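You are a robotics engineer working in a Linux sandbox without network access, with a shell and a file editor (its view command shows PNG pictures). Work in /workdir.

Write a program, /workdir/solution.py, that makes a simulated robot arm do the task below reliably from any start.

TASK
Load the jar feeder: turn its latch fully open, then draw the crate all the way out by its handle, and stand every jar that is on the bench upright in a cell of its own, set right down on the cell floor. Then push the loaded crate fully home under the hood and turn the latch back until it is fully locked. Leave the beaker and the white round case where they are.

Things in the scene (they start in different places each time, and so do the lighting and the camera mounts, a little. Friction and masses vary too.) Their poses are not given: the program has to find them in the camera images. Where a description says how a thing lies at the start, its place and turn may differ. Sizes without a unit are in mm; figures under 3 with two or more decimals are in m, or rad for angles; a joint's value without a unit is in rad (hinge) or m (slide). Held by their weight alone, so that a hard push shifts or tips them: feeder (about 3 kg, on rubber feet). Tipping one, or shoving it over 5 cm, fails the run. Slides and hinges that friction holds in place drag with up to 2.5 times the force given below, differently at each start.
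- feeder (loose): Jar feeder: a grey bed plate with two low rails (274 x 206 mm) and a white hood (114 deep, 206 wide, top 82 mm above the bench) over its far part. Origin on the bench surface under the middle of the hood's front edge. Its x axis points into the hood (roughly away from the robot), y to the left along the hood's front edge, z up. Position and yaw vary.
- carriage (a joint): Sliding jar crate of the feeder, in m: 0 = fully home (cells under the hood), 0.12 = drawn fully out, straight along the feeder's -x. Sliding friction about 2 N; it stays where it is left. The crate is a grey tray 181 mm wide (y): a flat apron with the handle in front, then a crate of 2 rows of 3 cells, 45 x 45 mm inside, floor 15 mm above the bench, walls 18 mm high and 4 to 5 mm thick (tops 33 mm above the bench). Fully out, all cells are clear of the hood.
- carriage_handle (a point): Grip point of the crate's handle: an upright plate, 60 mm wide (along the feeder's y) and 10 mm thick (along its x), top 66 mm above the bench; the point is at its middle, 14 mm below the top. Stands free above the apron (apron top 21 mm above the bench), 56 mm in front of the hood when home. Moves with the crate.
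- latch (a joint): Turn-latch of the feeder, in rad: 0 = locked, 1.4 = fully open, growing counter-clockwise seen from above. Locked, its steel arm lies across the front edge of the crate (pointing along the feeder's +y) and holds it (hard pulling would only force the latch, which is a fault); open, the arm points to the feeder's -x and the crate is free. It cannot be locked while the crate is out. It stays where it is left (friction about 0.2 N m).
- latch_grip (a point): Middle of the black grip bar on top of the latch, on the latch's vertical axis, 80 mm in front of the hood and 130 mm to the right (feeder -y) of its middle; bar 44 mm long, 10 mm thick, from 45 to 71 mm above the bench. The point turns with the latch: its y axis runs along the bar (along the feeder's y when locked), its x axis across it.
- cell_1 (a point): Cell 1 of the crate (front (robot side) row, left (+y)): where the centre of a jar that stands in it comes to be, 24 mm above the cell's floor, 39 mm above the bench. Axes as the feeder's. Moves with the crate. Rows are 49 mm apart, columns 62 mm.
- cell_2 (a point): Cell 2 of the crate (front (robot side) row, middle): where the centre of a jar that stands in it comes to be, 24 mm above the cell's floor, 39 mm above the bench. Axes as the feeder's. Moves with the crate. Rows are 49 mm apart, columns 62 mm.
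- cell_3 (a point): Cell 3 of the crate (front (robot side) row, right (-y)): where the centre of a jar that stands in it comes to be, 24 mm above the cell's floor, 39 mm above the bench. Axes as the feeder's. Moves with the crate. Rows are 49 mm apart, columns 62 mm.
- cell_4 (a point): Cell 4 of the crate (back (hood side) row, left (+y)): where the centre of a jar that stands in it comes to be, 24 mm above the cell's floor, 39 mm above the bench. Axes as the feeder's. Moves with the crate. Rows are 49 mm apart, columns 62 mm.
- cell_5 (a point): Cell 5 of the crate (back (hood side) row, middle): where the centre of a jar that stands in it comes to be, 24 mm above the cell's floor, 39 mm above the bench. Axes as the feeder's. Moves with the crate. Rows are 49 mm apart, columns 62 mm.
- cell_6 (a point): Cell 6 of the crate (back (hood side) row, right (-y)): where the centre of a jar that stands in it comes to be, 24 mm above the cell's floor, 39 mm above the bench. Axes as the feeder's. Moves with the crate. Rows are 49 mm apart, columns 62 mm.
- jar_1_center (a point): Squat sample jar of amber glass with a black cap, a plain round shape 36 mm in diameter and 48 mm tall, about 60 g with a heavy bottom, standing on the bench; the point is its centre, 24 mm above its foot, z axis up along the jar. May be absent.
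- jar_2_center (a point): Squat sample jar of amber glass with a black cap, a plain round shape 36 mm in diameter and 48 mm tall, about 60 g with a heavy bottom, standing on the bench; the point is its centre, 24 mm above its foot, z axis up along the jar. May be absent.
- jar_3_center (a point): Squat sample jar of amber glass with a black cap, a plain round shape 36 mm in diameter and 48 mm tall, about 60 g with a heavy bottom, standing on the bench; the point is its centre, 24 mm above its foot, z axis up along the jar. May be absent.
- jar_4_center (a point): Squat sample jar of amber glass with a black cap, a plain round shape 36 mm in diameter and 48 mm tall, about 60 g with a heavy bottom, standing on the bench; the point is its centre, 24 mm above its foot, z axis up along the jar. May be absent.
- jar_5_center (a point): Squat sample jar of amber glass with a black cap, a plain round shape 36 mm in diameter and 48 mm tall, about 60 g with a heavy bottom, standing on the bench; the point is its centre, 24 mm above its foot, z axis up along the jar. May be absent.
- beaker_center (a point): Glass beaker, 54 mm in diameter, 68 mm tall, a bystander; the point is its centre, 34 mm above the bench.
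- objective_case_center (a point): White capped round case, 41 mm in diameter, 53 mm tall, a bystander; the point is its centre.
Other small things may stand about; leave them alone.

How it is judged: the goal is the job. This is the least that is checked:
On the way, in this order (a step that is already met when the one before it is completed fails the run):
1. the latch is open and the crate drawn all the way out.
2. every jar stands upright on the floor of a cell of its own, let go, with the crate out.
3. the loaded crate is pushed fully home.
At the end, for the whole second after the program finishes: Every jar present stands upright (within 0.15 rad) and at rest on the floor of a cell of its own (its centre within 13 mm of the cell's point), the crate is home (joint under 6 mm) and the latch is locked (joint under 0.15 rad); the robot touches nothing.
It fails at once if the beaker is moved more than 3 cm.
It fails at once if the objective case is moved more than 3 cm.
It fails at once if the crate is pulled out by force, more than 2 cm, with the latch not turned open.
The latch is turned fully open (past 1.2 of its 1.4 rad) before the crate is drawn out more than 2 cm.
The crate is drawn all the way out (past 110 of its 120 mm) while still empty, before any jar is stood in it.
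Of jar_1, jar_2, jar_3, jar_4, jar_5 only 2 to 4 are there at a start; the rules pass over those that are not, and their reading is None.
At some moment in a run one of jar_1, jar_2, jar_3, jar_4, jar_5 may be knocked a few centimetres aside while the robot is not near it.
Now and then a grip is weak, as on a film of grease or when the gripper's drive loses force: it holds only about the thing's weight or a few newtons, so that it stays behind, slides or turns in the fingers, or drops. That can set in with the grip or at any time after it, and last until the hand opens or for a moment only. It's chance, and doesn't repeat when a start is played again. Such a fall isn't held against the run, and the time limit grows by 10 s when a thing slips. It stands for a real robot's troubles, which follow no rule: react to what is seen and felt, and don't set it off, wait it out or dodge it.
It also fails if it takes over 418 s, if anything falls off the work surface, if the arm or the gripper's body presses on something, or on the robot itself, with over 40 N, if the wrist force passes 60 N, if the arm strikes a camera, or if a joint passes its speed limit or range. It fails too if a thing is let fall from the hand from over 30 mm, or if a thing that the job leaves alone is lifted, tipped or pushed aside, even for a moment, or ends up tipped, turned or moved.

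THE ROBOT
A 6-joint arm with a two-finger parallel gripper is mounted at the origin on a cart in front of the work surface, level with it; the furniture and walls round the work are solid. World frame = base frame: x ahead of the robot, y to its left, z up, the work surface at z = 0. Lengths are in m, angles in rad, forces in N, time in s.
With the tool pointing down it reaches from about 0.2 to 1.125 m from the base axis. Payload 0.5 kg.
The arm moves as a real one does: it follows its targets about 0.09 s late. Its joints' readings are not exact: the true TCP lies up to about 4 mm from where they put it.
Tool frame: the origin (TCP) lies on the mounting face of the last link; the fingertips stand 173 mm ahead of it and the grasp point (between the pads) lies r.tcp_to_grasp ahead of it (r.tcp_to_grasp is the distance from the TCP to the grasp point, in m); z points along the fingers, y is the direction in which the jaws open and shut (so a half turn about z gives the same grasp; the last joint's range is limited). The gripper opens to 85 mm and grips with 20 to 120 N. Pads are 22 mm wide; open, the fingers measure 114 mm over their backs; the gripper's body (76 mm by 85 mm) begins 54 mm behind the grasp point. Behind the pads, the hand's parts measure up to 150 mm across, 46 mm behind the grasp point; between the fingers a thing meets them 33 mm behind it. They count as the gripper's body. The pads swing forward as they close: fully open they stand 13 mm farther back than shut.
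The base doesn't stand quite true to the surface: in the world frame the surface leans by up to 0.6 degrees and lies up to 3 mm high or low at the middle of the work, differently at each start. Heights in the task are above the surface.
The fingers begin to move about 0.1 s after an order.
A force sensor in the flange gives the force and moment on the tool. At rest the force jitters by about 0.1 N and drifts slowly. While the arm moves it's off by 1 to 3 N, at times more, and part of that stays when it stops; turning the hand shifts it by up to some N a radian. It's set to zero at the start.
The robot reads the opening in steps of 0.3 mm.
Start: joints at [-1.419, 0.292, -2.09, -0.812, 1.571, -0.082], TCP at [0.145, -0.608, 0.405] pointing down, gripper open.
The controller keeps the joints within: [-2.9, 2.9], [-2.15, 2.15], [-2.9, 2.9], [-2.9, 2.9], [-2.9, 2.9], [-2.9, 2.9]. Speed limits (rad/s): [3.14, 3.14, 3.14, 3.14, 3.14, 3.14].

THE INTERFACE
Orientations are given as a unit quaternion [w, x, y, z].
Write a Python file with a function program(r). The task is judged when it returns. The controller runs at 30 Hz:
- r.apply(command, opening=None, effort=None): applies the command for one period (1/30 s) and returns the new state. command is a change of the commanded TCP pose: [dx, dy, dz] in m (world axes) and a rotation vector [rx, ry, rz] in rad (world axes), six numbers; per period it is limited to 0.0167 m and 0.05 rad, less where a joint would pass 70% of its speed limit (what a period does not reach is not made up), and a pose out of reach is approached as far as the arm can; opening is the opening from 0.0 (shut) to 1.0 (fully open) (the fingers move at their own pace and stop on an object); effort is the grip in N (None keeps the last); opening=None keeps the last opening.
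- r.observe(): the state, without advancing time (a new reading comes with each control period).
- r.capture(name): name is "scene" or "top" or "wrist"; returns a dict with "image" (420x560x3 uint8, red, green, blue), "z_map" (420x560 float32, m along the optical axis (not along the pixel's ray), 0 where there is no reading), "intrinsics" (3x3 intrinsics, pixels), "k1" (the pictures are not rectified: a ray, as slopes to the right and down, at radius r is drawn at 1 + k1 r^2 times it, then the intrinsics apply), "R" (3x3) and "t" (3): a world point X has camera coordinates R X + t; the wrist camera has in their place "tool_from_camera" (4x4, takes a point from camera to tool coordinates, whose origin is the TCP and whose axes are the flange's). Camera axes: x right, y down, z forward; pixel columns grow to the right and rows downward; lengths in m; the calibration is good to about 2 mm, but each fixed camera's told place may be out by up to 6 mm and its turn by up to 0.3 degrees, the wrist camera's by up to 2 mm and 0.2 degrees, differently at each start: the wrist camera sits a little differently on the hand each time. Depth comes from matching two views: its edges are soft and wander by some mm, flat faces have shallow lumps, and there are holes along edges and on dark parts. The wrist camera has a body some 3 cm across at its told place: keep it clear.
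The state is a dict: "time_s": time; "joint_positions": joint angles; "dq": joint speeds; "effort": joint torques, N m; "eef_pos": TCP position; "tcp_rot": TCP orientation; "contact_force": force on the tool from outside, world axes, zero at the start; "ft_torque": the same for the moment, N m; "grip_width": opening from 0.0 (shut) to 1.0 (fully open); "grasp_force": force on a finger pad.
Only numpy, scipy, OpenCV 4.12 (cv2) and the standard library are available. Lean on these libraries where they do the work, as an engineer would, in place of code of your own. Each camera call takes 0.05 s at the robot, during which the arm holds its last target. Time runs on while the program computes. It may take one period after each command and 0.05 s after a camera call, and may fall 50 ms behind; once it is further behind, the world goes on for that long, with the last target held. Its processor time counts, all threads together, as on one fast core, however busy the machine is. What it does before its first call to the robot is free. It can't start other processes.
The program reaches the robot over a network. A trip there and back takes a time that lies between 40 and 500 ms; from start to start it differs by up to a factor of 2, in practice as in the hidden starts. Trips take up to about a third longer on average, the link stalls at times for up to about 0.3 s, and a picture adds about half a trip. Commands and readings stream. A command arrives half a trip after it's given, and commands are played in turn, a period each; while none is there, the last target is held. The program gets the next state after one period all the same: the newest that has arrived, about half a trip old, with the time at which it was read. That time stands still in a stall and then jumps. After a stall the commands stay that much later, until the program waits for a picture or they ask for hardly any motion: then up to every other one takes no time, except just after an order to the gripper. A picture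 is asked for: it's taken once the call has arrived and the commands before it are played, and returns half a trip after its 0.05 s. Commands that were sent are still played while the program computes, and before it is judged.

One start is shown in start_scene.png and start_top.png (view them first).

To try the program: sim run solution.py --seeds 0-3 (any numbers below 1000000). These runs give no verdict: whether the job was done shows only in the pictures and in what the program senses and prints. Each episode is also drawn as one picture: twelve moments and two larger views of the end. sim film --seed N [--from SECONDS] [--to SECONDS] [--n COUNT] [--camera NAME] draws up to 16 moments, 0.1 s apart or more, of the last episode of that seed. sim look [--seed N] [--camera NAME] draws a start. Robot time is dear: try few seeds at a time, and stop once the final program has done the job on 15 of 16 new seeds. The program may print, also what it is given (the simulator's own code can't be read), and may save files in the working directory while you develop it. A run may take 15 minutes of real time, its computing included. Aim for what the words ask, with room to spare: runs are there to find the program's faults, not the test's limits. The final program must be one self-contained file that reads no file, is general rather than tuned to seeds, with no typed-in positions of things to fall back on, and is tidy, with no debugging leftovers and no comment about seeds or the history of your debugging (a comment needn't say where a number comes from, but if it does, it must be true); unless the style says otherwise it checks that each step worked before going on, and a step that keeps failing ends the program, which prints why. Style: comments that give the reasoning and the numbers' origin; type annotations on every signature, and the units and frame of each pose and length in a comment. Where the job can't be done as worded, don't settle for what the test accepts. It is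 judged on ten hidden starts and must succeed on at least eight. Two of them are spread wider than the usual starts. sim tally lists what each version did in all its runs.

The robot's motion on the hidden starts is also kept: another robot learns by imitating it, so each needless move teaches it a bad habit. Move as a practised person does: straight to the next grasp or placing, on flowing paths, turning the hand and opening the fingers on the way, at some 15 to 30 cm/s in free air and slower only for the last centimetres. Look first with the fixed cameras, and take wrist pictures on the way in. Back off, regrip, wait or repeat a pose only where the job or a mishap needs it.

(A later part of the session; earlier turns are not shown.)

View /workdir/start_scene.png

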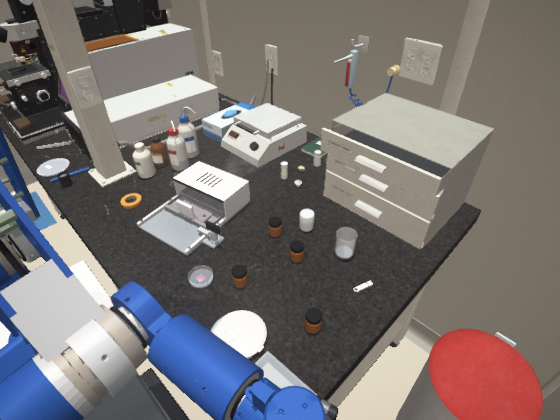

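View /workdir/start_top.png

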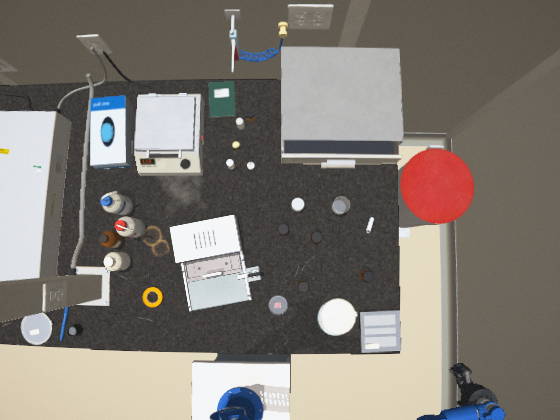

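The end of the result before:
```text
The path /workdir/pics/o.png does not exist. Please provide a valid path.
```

```bash
cd /workdir; echo $PYTHONPATH; python3 dev/d.py
```

View /workdir/pics/d.png

View /workdir/pics/o.png

```text
top [ 0.53638787 -0.12917774  1.37900694]
scene [ 0.11706588 -0.64917607  0.67338542]
top [ 0.49804142 -0.11048784  1.36908396]
scene [ 0.11122086 -0.64728498  0.66776983]
```

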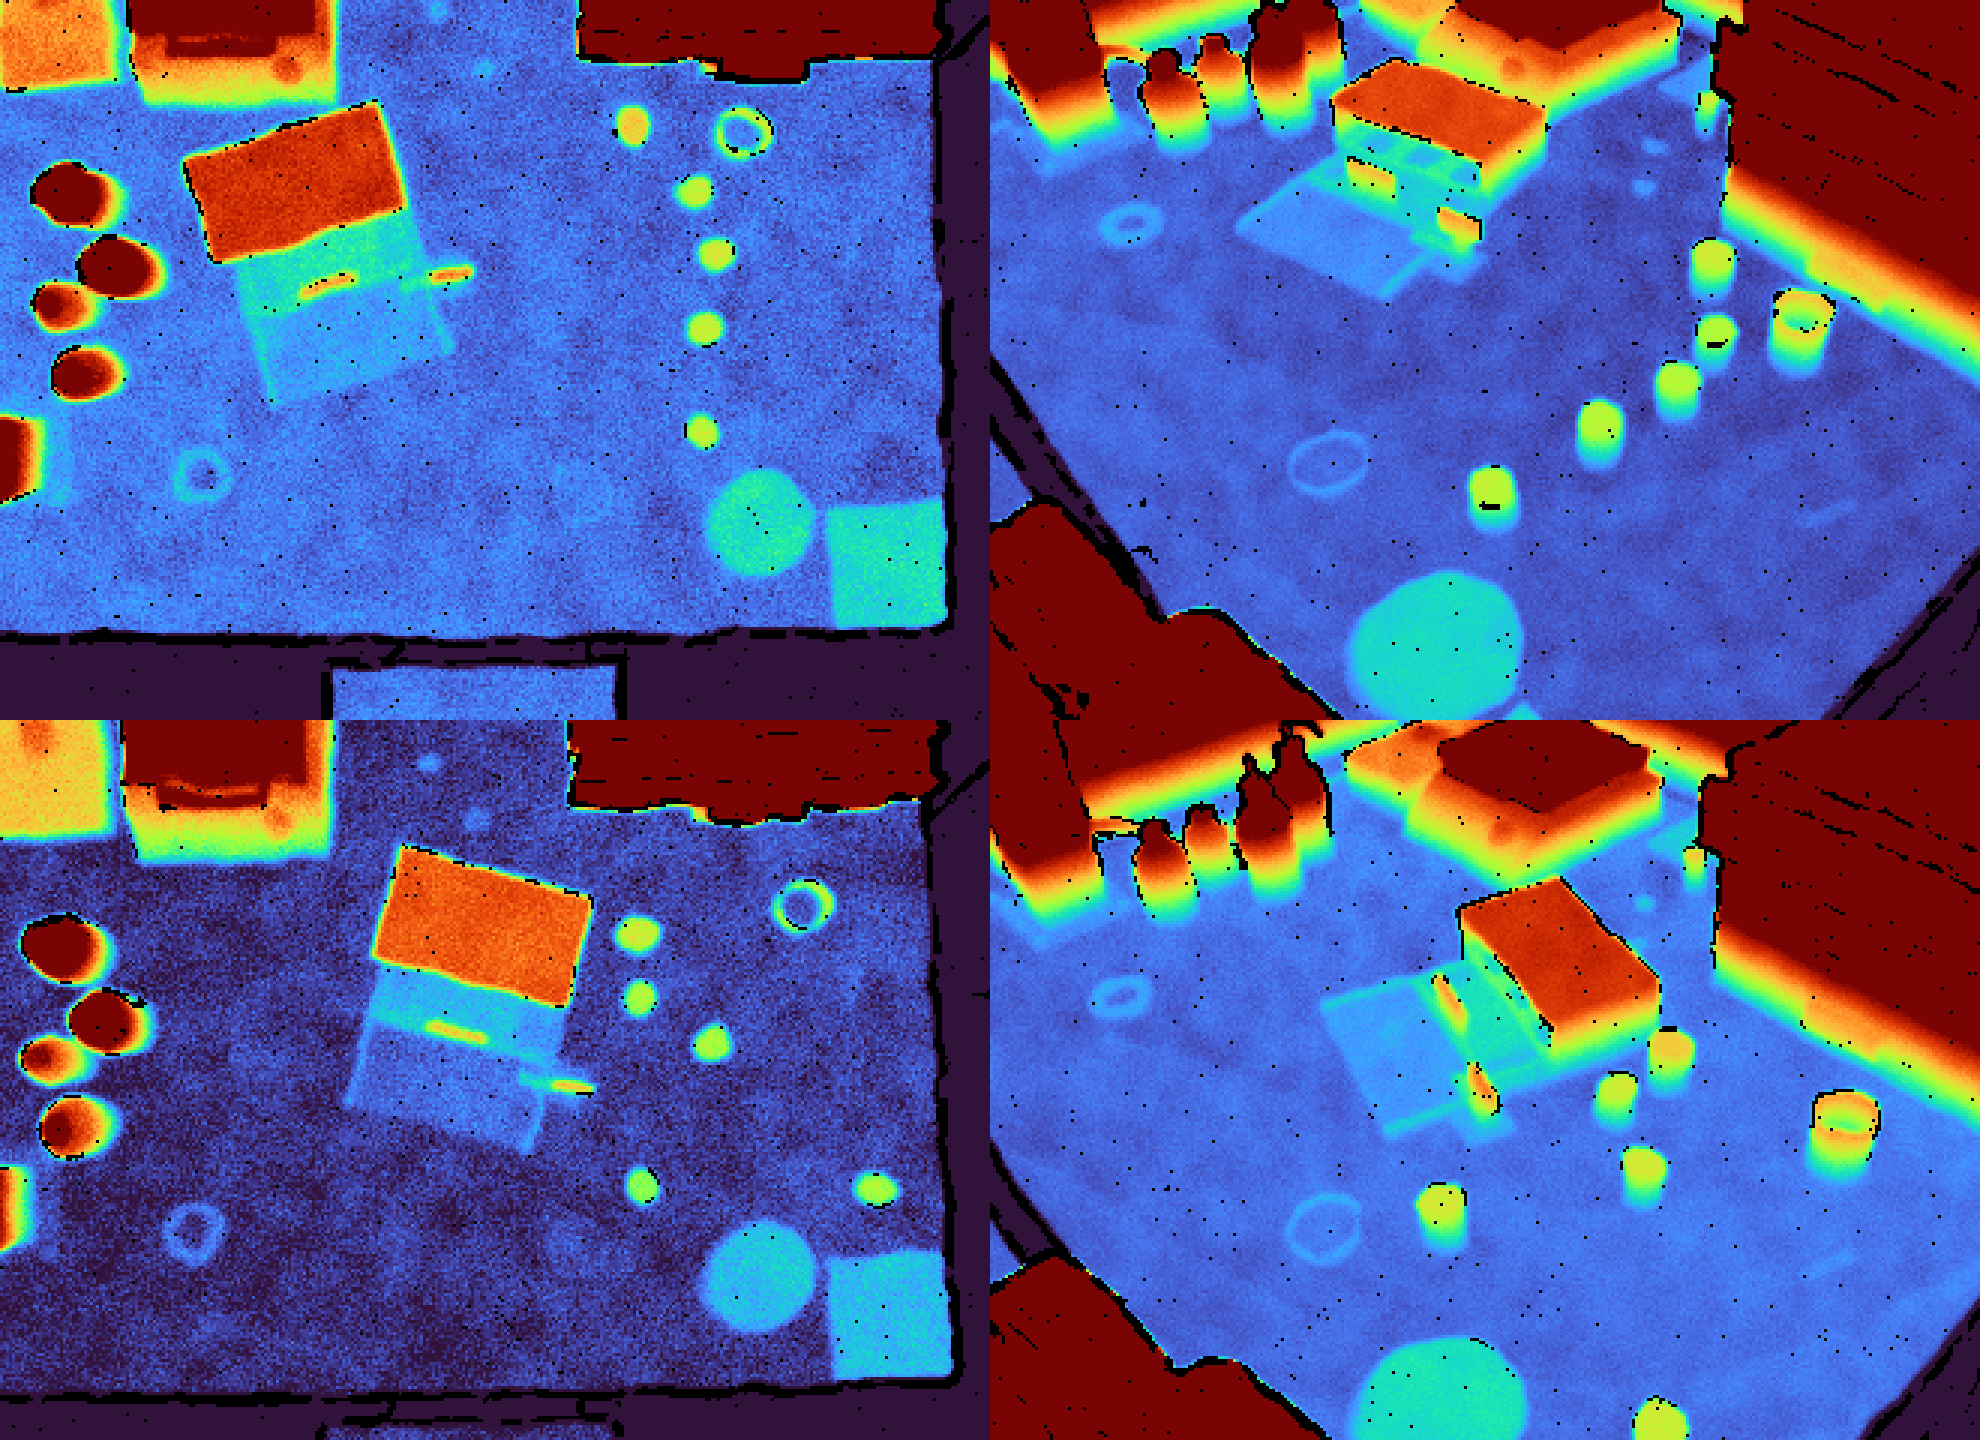

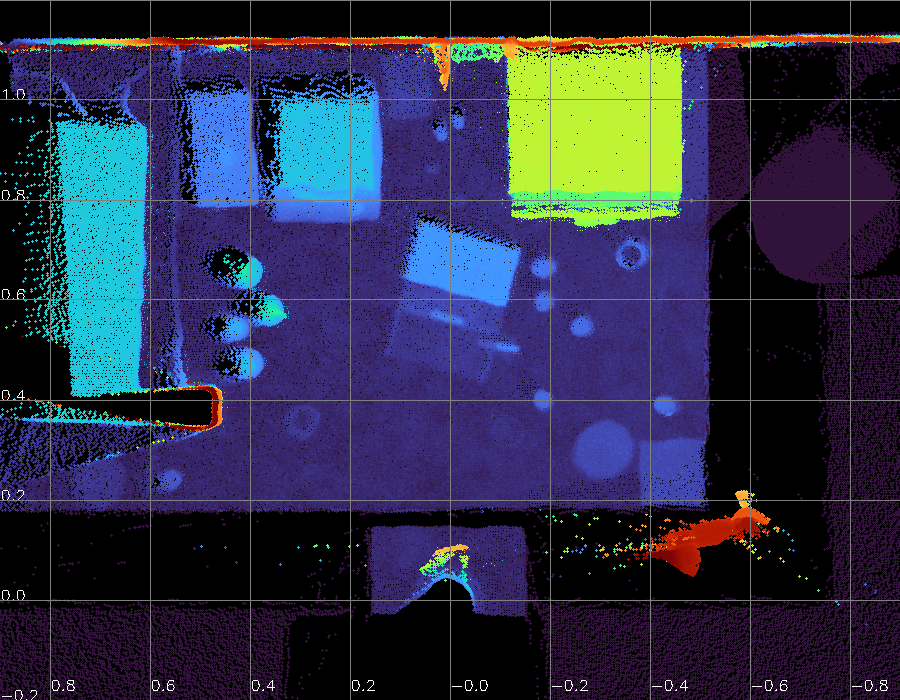

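```bash
cd /workdir; cat > dev/ex1.py <<'E'
import numpy as np, pickle, cv2
from scipy.spatial.transform import Rotation as Ro
def cloud(c):
    K=c['intrinsics']; v,u=np.mgrid[:420,:560]
    xd=(u-K[0,2])/K[0,0]; yd=(v-K[1,2])/K[1,1]; x,y=xd,yd
    for _ in range(5):
        f=1+c['k1']*(x*x+y*y); x,y=xd/f,yd/f
    z=c['z_map']; P=np.stack([x*z,y*z,z],-1)
    return (P-c['t'])@c['R'], z>0
def hood(c):
    P,ok=cloud(c); m=ok&(abs(P[...,2]-.082)<.015)&(c['image'].min(2)>150)
    m=cv2.morphologyEx(m.astype(np.uint8),cv2.MORPH_CLOSE,np.ones((3,3)))
    n,l,st,_=cv2.connectedComponentsWithStats(m)
    best=None
    for i in range(1,n):
        if st[i,4]<1000: continue
        (cx,cy),(a,b),an=cv2.minAreaRect(P[(l==i)&ok][:,:2].astype(np.float32))
        an=np.radians(an)
        if a>b: a,b=b,a; an+=np.pi/2
        an=(an+np.pi/2)%np.pi-np.pi/2
        e=abs(a-.114)+abs(b-.206)
        if best is None or e<best[0]: best=(e,cx-.057*np.cos(an),cy-.057*np.sin(an),an)
    return best
def down(y): return Ro.from_euler('z',y)*Ro.from_euler('x',np.pi)
def program(r):
    log=[];pics=[]
    s=r.observe(); cur=[s['eef_pos'].copy(),Ro.from_quat(s['tcp_rot'],scalar_first=True)]
    def go(p,yaw,T,op=None):
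        p0,R0=cur; p=np.array(p)+[0,0,.173]; rv=(down(yaw)*R0.inv()).as_rotvec(); n=int(T*30); u=np.linspace(0,1,n+1); u=u**3*(10-15*u+6*u*u)
        for i,d in enumerate(np.diff(u)):
            s=r.apply(np.r_[(p-p0)*d,rv*d],op); log.append((s,p0+(p-p0)*u[i+1]))
        cur[:]=p,down(yaw)
    def pic():
        c=r.capture('wrist'); c['s0']=r.observe()
        for _ in range(12): s=r.apply(np.zeros(6)); log.append((s,cur[0]))
        c['s']=s; pics.append(c); print(c['s0']['time_s'],c['s0']['eef_pos']-cur[0],s['eef_pos']-cur[0],s['grip_width'])
    top=r.capture('top'); e,x,y,a=hood(top); print(e,x,y,a)
    F=lambda u,v,z:[x+u*np.cos(a)-v*np.sin(a),y+u*np.sin(a)+v*np.cos(a),z]
    go(F(-.08,-.13,.17),a-np.pi/2,3,.45); pic()
    go(F(-.08,-.13,.11),a-np.pi/2,1); pic()
    go(F(-.056,0,.11),a-np.pi/2,1.2); pic()
    go(F(-.06,0,.12),a,2,.6); pic()
    go([.5,-.25,.12],a,2,.8); pic()
    pickle.dump(dict(top=top,F=(x,y,a),pics=pics,log=log),open('data/ex1.pkl','wb'))
E
sim run dev/ex1.py --seeds 14
cat > dev/v1.py <<'E'
from u import *
from scipy.spatial.transform import Rotation as Ro
d=pickle.load(open('data/ex1.pkl','rb')); A=[];B=[]
for c in d['pics']:
    s=c['s0']; T=np.eye(4); T[:3,:3]=Ro.from_quat(s['tcp_rot'],scalar_first=True).as_matrix(); T[:3,3]=s['eef_pos']; T=np.linalg.inv(T@c['tool_from_camera'])
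    P,ok=cloud(c,T[:3,:3],T[:3,3]); A.append(c['image'][...,::-1]); B.append(col(P[...,2],ok))
A.append(A[0]*0);B.append(A[-1])
cv2.imwrite('pics/w.png',np.vstack([np.hstack(A[:3]),np.hstack(B[:3]),np.hstack(A[3:]),np.hstack(B[3:])]))
for s,p in d['log'][::4][:50]: print(round(s['time_s'],3),((s['eef_pos']-p)*1000).round(1),s['contact_force'].round(1),round(s['grip_width'],3))
E
python3 dev/v1.py
```

View /workdir/pics/w.png

```text
seed 14: ran (15.31 s)
  peaks (forces smoothed over 0.04 s; joint_speed as a share of its limit): {'wrist_N': 0.94, 'joint_speed': 0.46}
  printed:
    0.0034634320139884794 0.6173331990383816 -0.010069696185736055 -0.28381906948219715
    3.75 [-0.00031335 -0.00029789  0.00119136] [ 2.91270588e-05 -4.14183526e-04  1.09886745e-03] 0.4491803278688524
    5.575 [ 0.00027005 -0.00051101  0.00111202] [ 8.91135337e-05 -4.50646987e-04  9.87791884e-04] 0.4491803278688524
    7.625 [-9.39302951e-05 -3.54881512e-04  1.12939419e-03] [-9.84649884e-05 -3.38799426e-04  1.10723933e-03] 0.4491803278688524
    10.5167 [ 0.00133498 -0.00055677  0.00043297] [ 0.00012267 -0.00023918  0.0013723 ] 0.5999999999999999
    13.35 [-0.00010237 -0.00025788  0.00122119] [ 5.91781425e-05 -3.58979512e-04  1.11981970e-03] 0.7999999999999998
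seed 14 drawn, picture: /workdir/pics/film_17_14.png
1 run
0.325 [-0. -0. -0.] [ 0.3 -0.1 -0.2] 1.0
0.492 [-0.6 -0.8  0.1] [ 0.3  0.3 -0.1] 1.0
0.583 [-3.1 -4.2  0.5] [ 0.2  0.2 -0.3] 1.0
0.717 [ -8.6 -11.9   1.4] [-0.1  0.2 -0.4] 0.908
0.892 [-17.1 -24.    2.6] [-0.2 -0.2 -0.1] 0.62
1.025 [-26.3 -36.5   3.2] [0.1 0.4 0.1] 0.449
1.108 [-41.4 -57.4   6.3] [-0.4 -0.4  0.5] 0.449
1.292 [-49.8 -69.    8.9] [-0.8 -0.7 -0.8] 0.449
1.425 [-59.9 -83.   11. ] [-1.3 -0.7  0.8] 0.449
1.55 [-70.1 -97.1  12.9] [-0.5  0.1 -1.3] 0.449
1.65 [ -83.2 -115.2   15.1] [ 1.2 -0.1 -1.4] 0.449
1.825 [ -81.  -112.1   14.8] [ 1.  -1.1  0.3] 0.449
1.942 [ -87.  -120.3   15.9] [-1.3  0.5 -0.5] 0.449
2.075 [ -87.  -120.2   16. ] [0.1 1.2 0.2] 0.449
2.192 [ -88.1 -121.6   16.2] [-1.   0.3  0.1] 0.449
2.333 [ -81.  -111.5   15.3] [-3.   0.1  0.9] 0.449
2.483 [-70.5 -95.4  17. ] [-1.   1.  -0.4] 0.449
2.617 [-61.9 -81.9  16.3] [0.8 1.8 0.4] 0.449
2.742 [-54.8 -67.7  12.7] [-0.1  0.  -0.1] 0.449
2.833 [-49.8 -60.1  11.6] [-1.3  0.7  0.4] 0.449
3.017 [-31.1 -34.6   8.6] [-0.8  0.6 -1.3] 0.449
3.108 [-24.4 -25.3   7.5] [ 0.1 -0.4 -1.3] 0.449
3.275 [-12.9  -9.7   5.6] [ 0.3  0.4 -0.3] 0.449
3.8 [-0.2 -0.3  1.1] [-0.5 -0.  -0.3] 0.449
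3.958 [-0.  -0.4  1.1] [-0.6 -0.  -0. ] 0.449
4.117 [ 0.  -0.4  1.1] [-0.6  0.1  0. ] 0.449
4.242 [ 0.1 -0.4  1.6] [-0.8  0.1  0.1] 0.449
4.375 [ 0.1 -0.4  6.3] [-0.6  0.6  0. ] 0.449
4.492 [ 0.1 -0.4 16.8] [-0.9  0.4  0.4] 0.449
4.575 [ 0.3 -0.5 30.7] [-0.2  0.5  0.4] 0.449
4.758 [ 2.6 -1.3 38.9] [0.4 0.4 0.7] 0.449
4.892 [ 1.9 -1.  35.9] [-1.   1.3  0.7] 0.449
5.033 [ 1.4 -0.9 24.8] [-0.8  0.4 -0.6] 0.449
5.608 [ 0.2 -0.5  1.1] [ 0.3 -0.  -0.3] 0.449
5.742 [ 0.2 -0.5  1. ] [ 0.2 -0.2 -0.3] 0.449
5.883 [ 0.1 -0.5  1. ] [-0.1 -0.2 -0.2] 0.449
6.017 [ 0.1 -0.5  1. ] [ 0.2 -0.4 -0.1] 0.449
6.117 [-1.2 -3.   1. ] [ 0.1 -0.3 -0.1] 0.449
6.292 [ -6.1 -12.7   1. ] [ 0.2 -0.  -0.2] 0.449
6.425 [-14.7 -29.3   1. ] [-0.2 -0.2  0.1] 0.449
6.558 [-24.9 -45.7   1. ] [-0.3 -0.5 -0.4] 0.449
6.692 [-30.3 -55.6   0.9] [-0.4  0.2  0.3] 0.449
6.808 [-30.7 -58.5   1.2] [-0.4 -0.1 -1.7] 0.449
6.933 [-26.3 -49.8   1.2] [-1.2  0.3 -0.5] 0.449
7.05 [-18.8 -34.7   1.2] [-0.8 -0.2 -0.4] 0.449
7.625 [-0.1 -0.4  1.1] [-0.9  0.2 -0.5] 0.449
7.783 [-0.1 -0.4  1.1] [-0.3 -0.1 -0.4] 0.449
7.95 [-0.1 -0.3  1.1] [-0.4  0.1 -0.2] 0.449
8.083 [-0.1 -0.3  1.1] [-0.4  0.1 -0.2] 0.449
8.225 [-0.1 -0.4  1.1] [-0.4 -0.  -0.3] 0.449
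```

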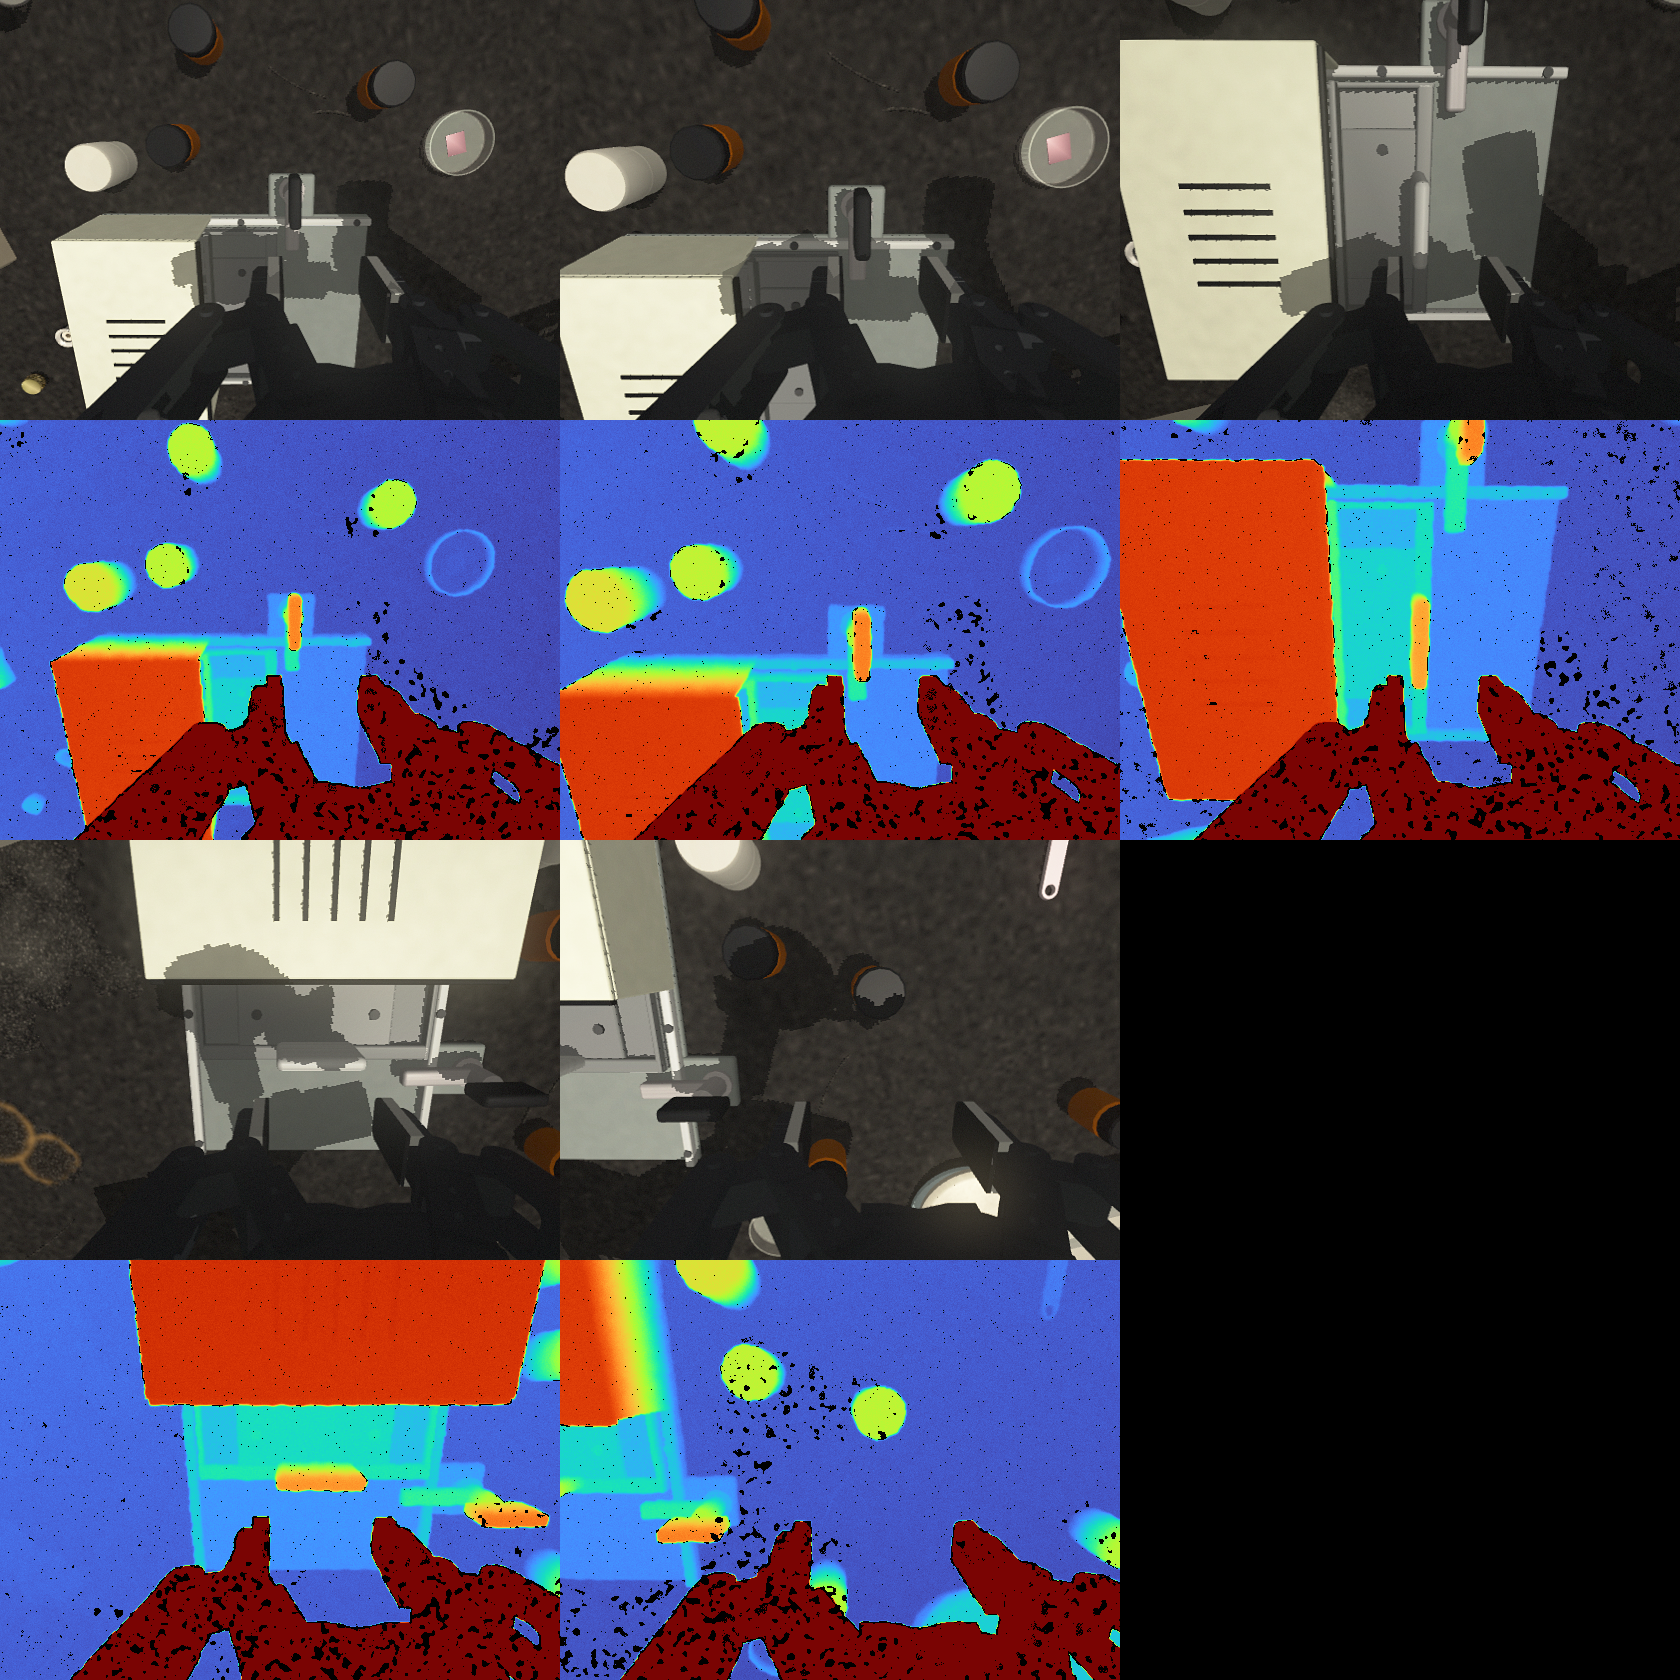

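```bash
cd /workdir; cat > dev/v2.py <<'E'
from u import *
from scipy.spatial.transform import Rotation as Ro
d=pickle.load(open('data/ex1.pkl','rb')); x,y,a=d['F']; RF=Ro.from_euler('z',a).as_matrix(); O=[]
for c in d['pics']:
    s=c['s0']; T=np.eye(4); T[:3,:3]=Ro.from_quat(s['tcp_rot'],scalar_first=True).as_matrix(); T[:3,3]=s['eef_pos']; Ti=np.linalg.inv(T@c['tool_from_camera'])
    P,ok=cloud(c,Ti[:3,:3],Ti[:3,3]); Q=(P-[x,y,0])@RF
    m=ok&(abs(Q[...,2])<.006)&((abs(Q[...,1])>.16)|(Q[...,0]<-.17)); A=np.c_[Q[m][:,:2],np.ones(m.sum())]; pl=np.linalg.lstsq(A,Q[m][:,2],rcond=None)[0]
    print('plane',pl*1000,(A@pl-Q[m][:,2]).std()*1000)
    Q[...,2]-=Q[...,:2]@pl[:2]+pl[2]
    for name,cx,cy,hx,hy,h in [('hood',.057,0,.075,.12,.082),('handle',-.056,0,.02,.05,.066),('latch',-.08,-.13,.02,.04,.071)]:
        m=ok&(abs(Q[...,0]-cx)<hx)&(abs(Q[...,1]-cy)<hy)&(abs(Q[...,2]-h)<.004)
        if m.sum()>50:
            q=Q[m]*1000; print(' ',name,m.sum(),'z',np.median(q[:,2]).round(1),'x',np.percentile(q[:,0],[.5,50,99.5]).round(1),'y',np.percentile(q[:,1],[.5,50,99.5]).round(1))
    Pt=(P-T[:3,3])@T[:3,:3]
    m=ok&(Pt[...,2]>.150)&(Pt[...,2]<.175)&(abs(Pt[...,1])<.07)
    for sg in(1,-1):
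        q=Pt[m&(Pt[...,1]*sg>0)]*1000; print('  finger',sg,round(s['grip_width']*42.5,1),[np.percentile(q[:,k],[2,50,98]).round(1) for k in range(3)])
    im=np.zeros((700,700,3),np.uint8); im2=im.copy(); m=ok&(Q[...,2]<.095); q=Q[m]; o=np.argsort(q[:,2]); q=q[o]; cc=c['image'][m][o][:,::-1]
    uu=(350-q[:,1]*2000).astype(int); vv=(300-q[:,0]*2000).astype(int); k=(uu>0)&(uu<698)&(vv>0)&(vv<698)
    hc=col(q[:,2][None],np.ones((1,len(q)),bool))[0]
    for du in(0,1):
        for dv in (0,1): im[vv[k]+dv,uu[k]+du]=hc[k]
    for cx,cy,hx,hy in [(.057,0,.057,.103),(-.056,0,.005,.03),(-.08,-.13,.005,.022)]:
        cv2.rectangle(im,(int(350-(cy-hy)*2000),int(300-(cx-hx)*2000)),(int(350-(cy+hy)*2000),int(300-(cx+hx)*2000)),(255,255,255))
    O.append(im)
cv2.imwrite('pics/w.png',np.vstack([np.hstack(O[:2]),np.hstack(O[2:4])]))
E
python3 dev/v2.py
```

View /workdir/pics/w.png

```text
plane [ 5.99968724 -0.24748772  0.8813884 ] 0.8852682869974557
  hood 15665 z 82.5 x [  5.6  74.  120.1] y [-111.8  -64.3   48.3]
  latch 552 z 71.0 x [-76.7 -72.1 -67.8] y [-160.2 -141.2 -118.1]
  finger 1 19.1 [array([-31.9,   4.6,  10.6]), array([17.8, 18.6, 39.4]), array([150.3, 158.2, 170.9])]
  finger -1 19.1 [array([-17.7,   6.8,  10.8]), array([-58.2, -27.3, -20.7]), array([150.3, 156.9, 172.1])]
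plane [ 7.45699409 -0.57782228  1.49846623] 0.8753845748139479
  hood 19303 z 82.7 x [  4.7  73.1 118.8] y [-112.1  -76.    -3.9]
  latch 936 z 71.1 x [-78.  -72.7 -68.1] y [-160.5 -140.8 -117.1]
  finger 1 19.1 [array([-26.4,   4. ,  10.5]), array([17.9, 18.6, 43.1]), array([150.3, 158.7, 170.8])]
  finger -1 19.1 [array([-17.6,   6.7,  10.8]), array([-49.3, -26.8, -19.8]), array([150.3, 157.3, 172. ])]
plane [6.58009272 0.26873754 1.18995138] 0.7329311566067781
  hood 61689 z 82.6 x [  4.4  63.1 118.8] y [-109.8  -35.4   89. ]
  handle 1205 z 65.9 x [-53.1 -48.3 -43.6] y [-37.3 -10.7  19.9]
  latch 635 z 70.9 x [-78.2 -72.8 -68.7] y [-132.1 -124.1 -115.9]
  finger 1 19.1 [array([-29.6,   4.2,  10.6]), array([17.8, 18.6, 38.6]), array([150.4, 158.5, 171.6])]
  finger -1 19.1 [array([-48.6,   6.8,  10.8]), array([-62.7, -26.8, -19.9]), array([150.2, 156.8, 172.3])]
plane [9.08399199 2.99899961 3.66507254] 0.7106117915500058
  hood 55707 z 82.4 x [ 1.9 39.5 70.8] y [-108.3   -7.    93.2]
  handle 1135 z 65.7 x [-55.8 -50.2 -46.3] y [-35.4  -7.4  21.3]
  latch 805 z 70.9 x [-80.5 -74.1 -70.5] y [-158.3 -135.2 -115.2]
  finger 1 25.5 [array([-19.6,   3.8,  10.6]), array([24.1, 24.9, 45.5]), array([150.3, 157.6, 170.6])]
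  finger -1 25.5 [array([-16. ,   7.6,  10.7]), array([-56.2, -32.4, -26.8]), array([150.2, 156.4, 170.5])]
plane [5.848505   1.63453967 1.66893898] 0.819100009509088
  hood 6957 z 82.5 x [ 3.1 39.5 85.1] y [-113.2 -103.9  -83.6]
  latch 762 z 70.8 x [-79.5 -72.6 -69.1] y [-160.1 -138.8 -119. ]
  finger 1 34.0 [array([-30.6,   2.6,  10.6]), array([32.7, 33.4, 55. ]), array([150.2, 156.3, 172.3])]
  finger -1 34.0 [array([-22.4,   6.5,  10.8]), array([-58.9, -38.5, -35.1]), array([150.3, 155.5, 173.7])]
```

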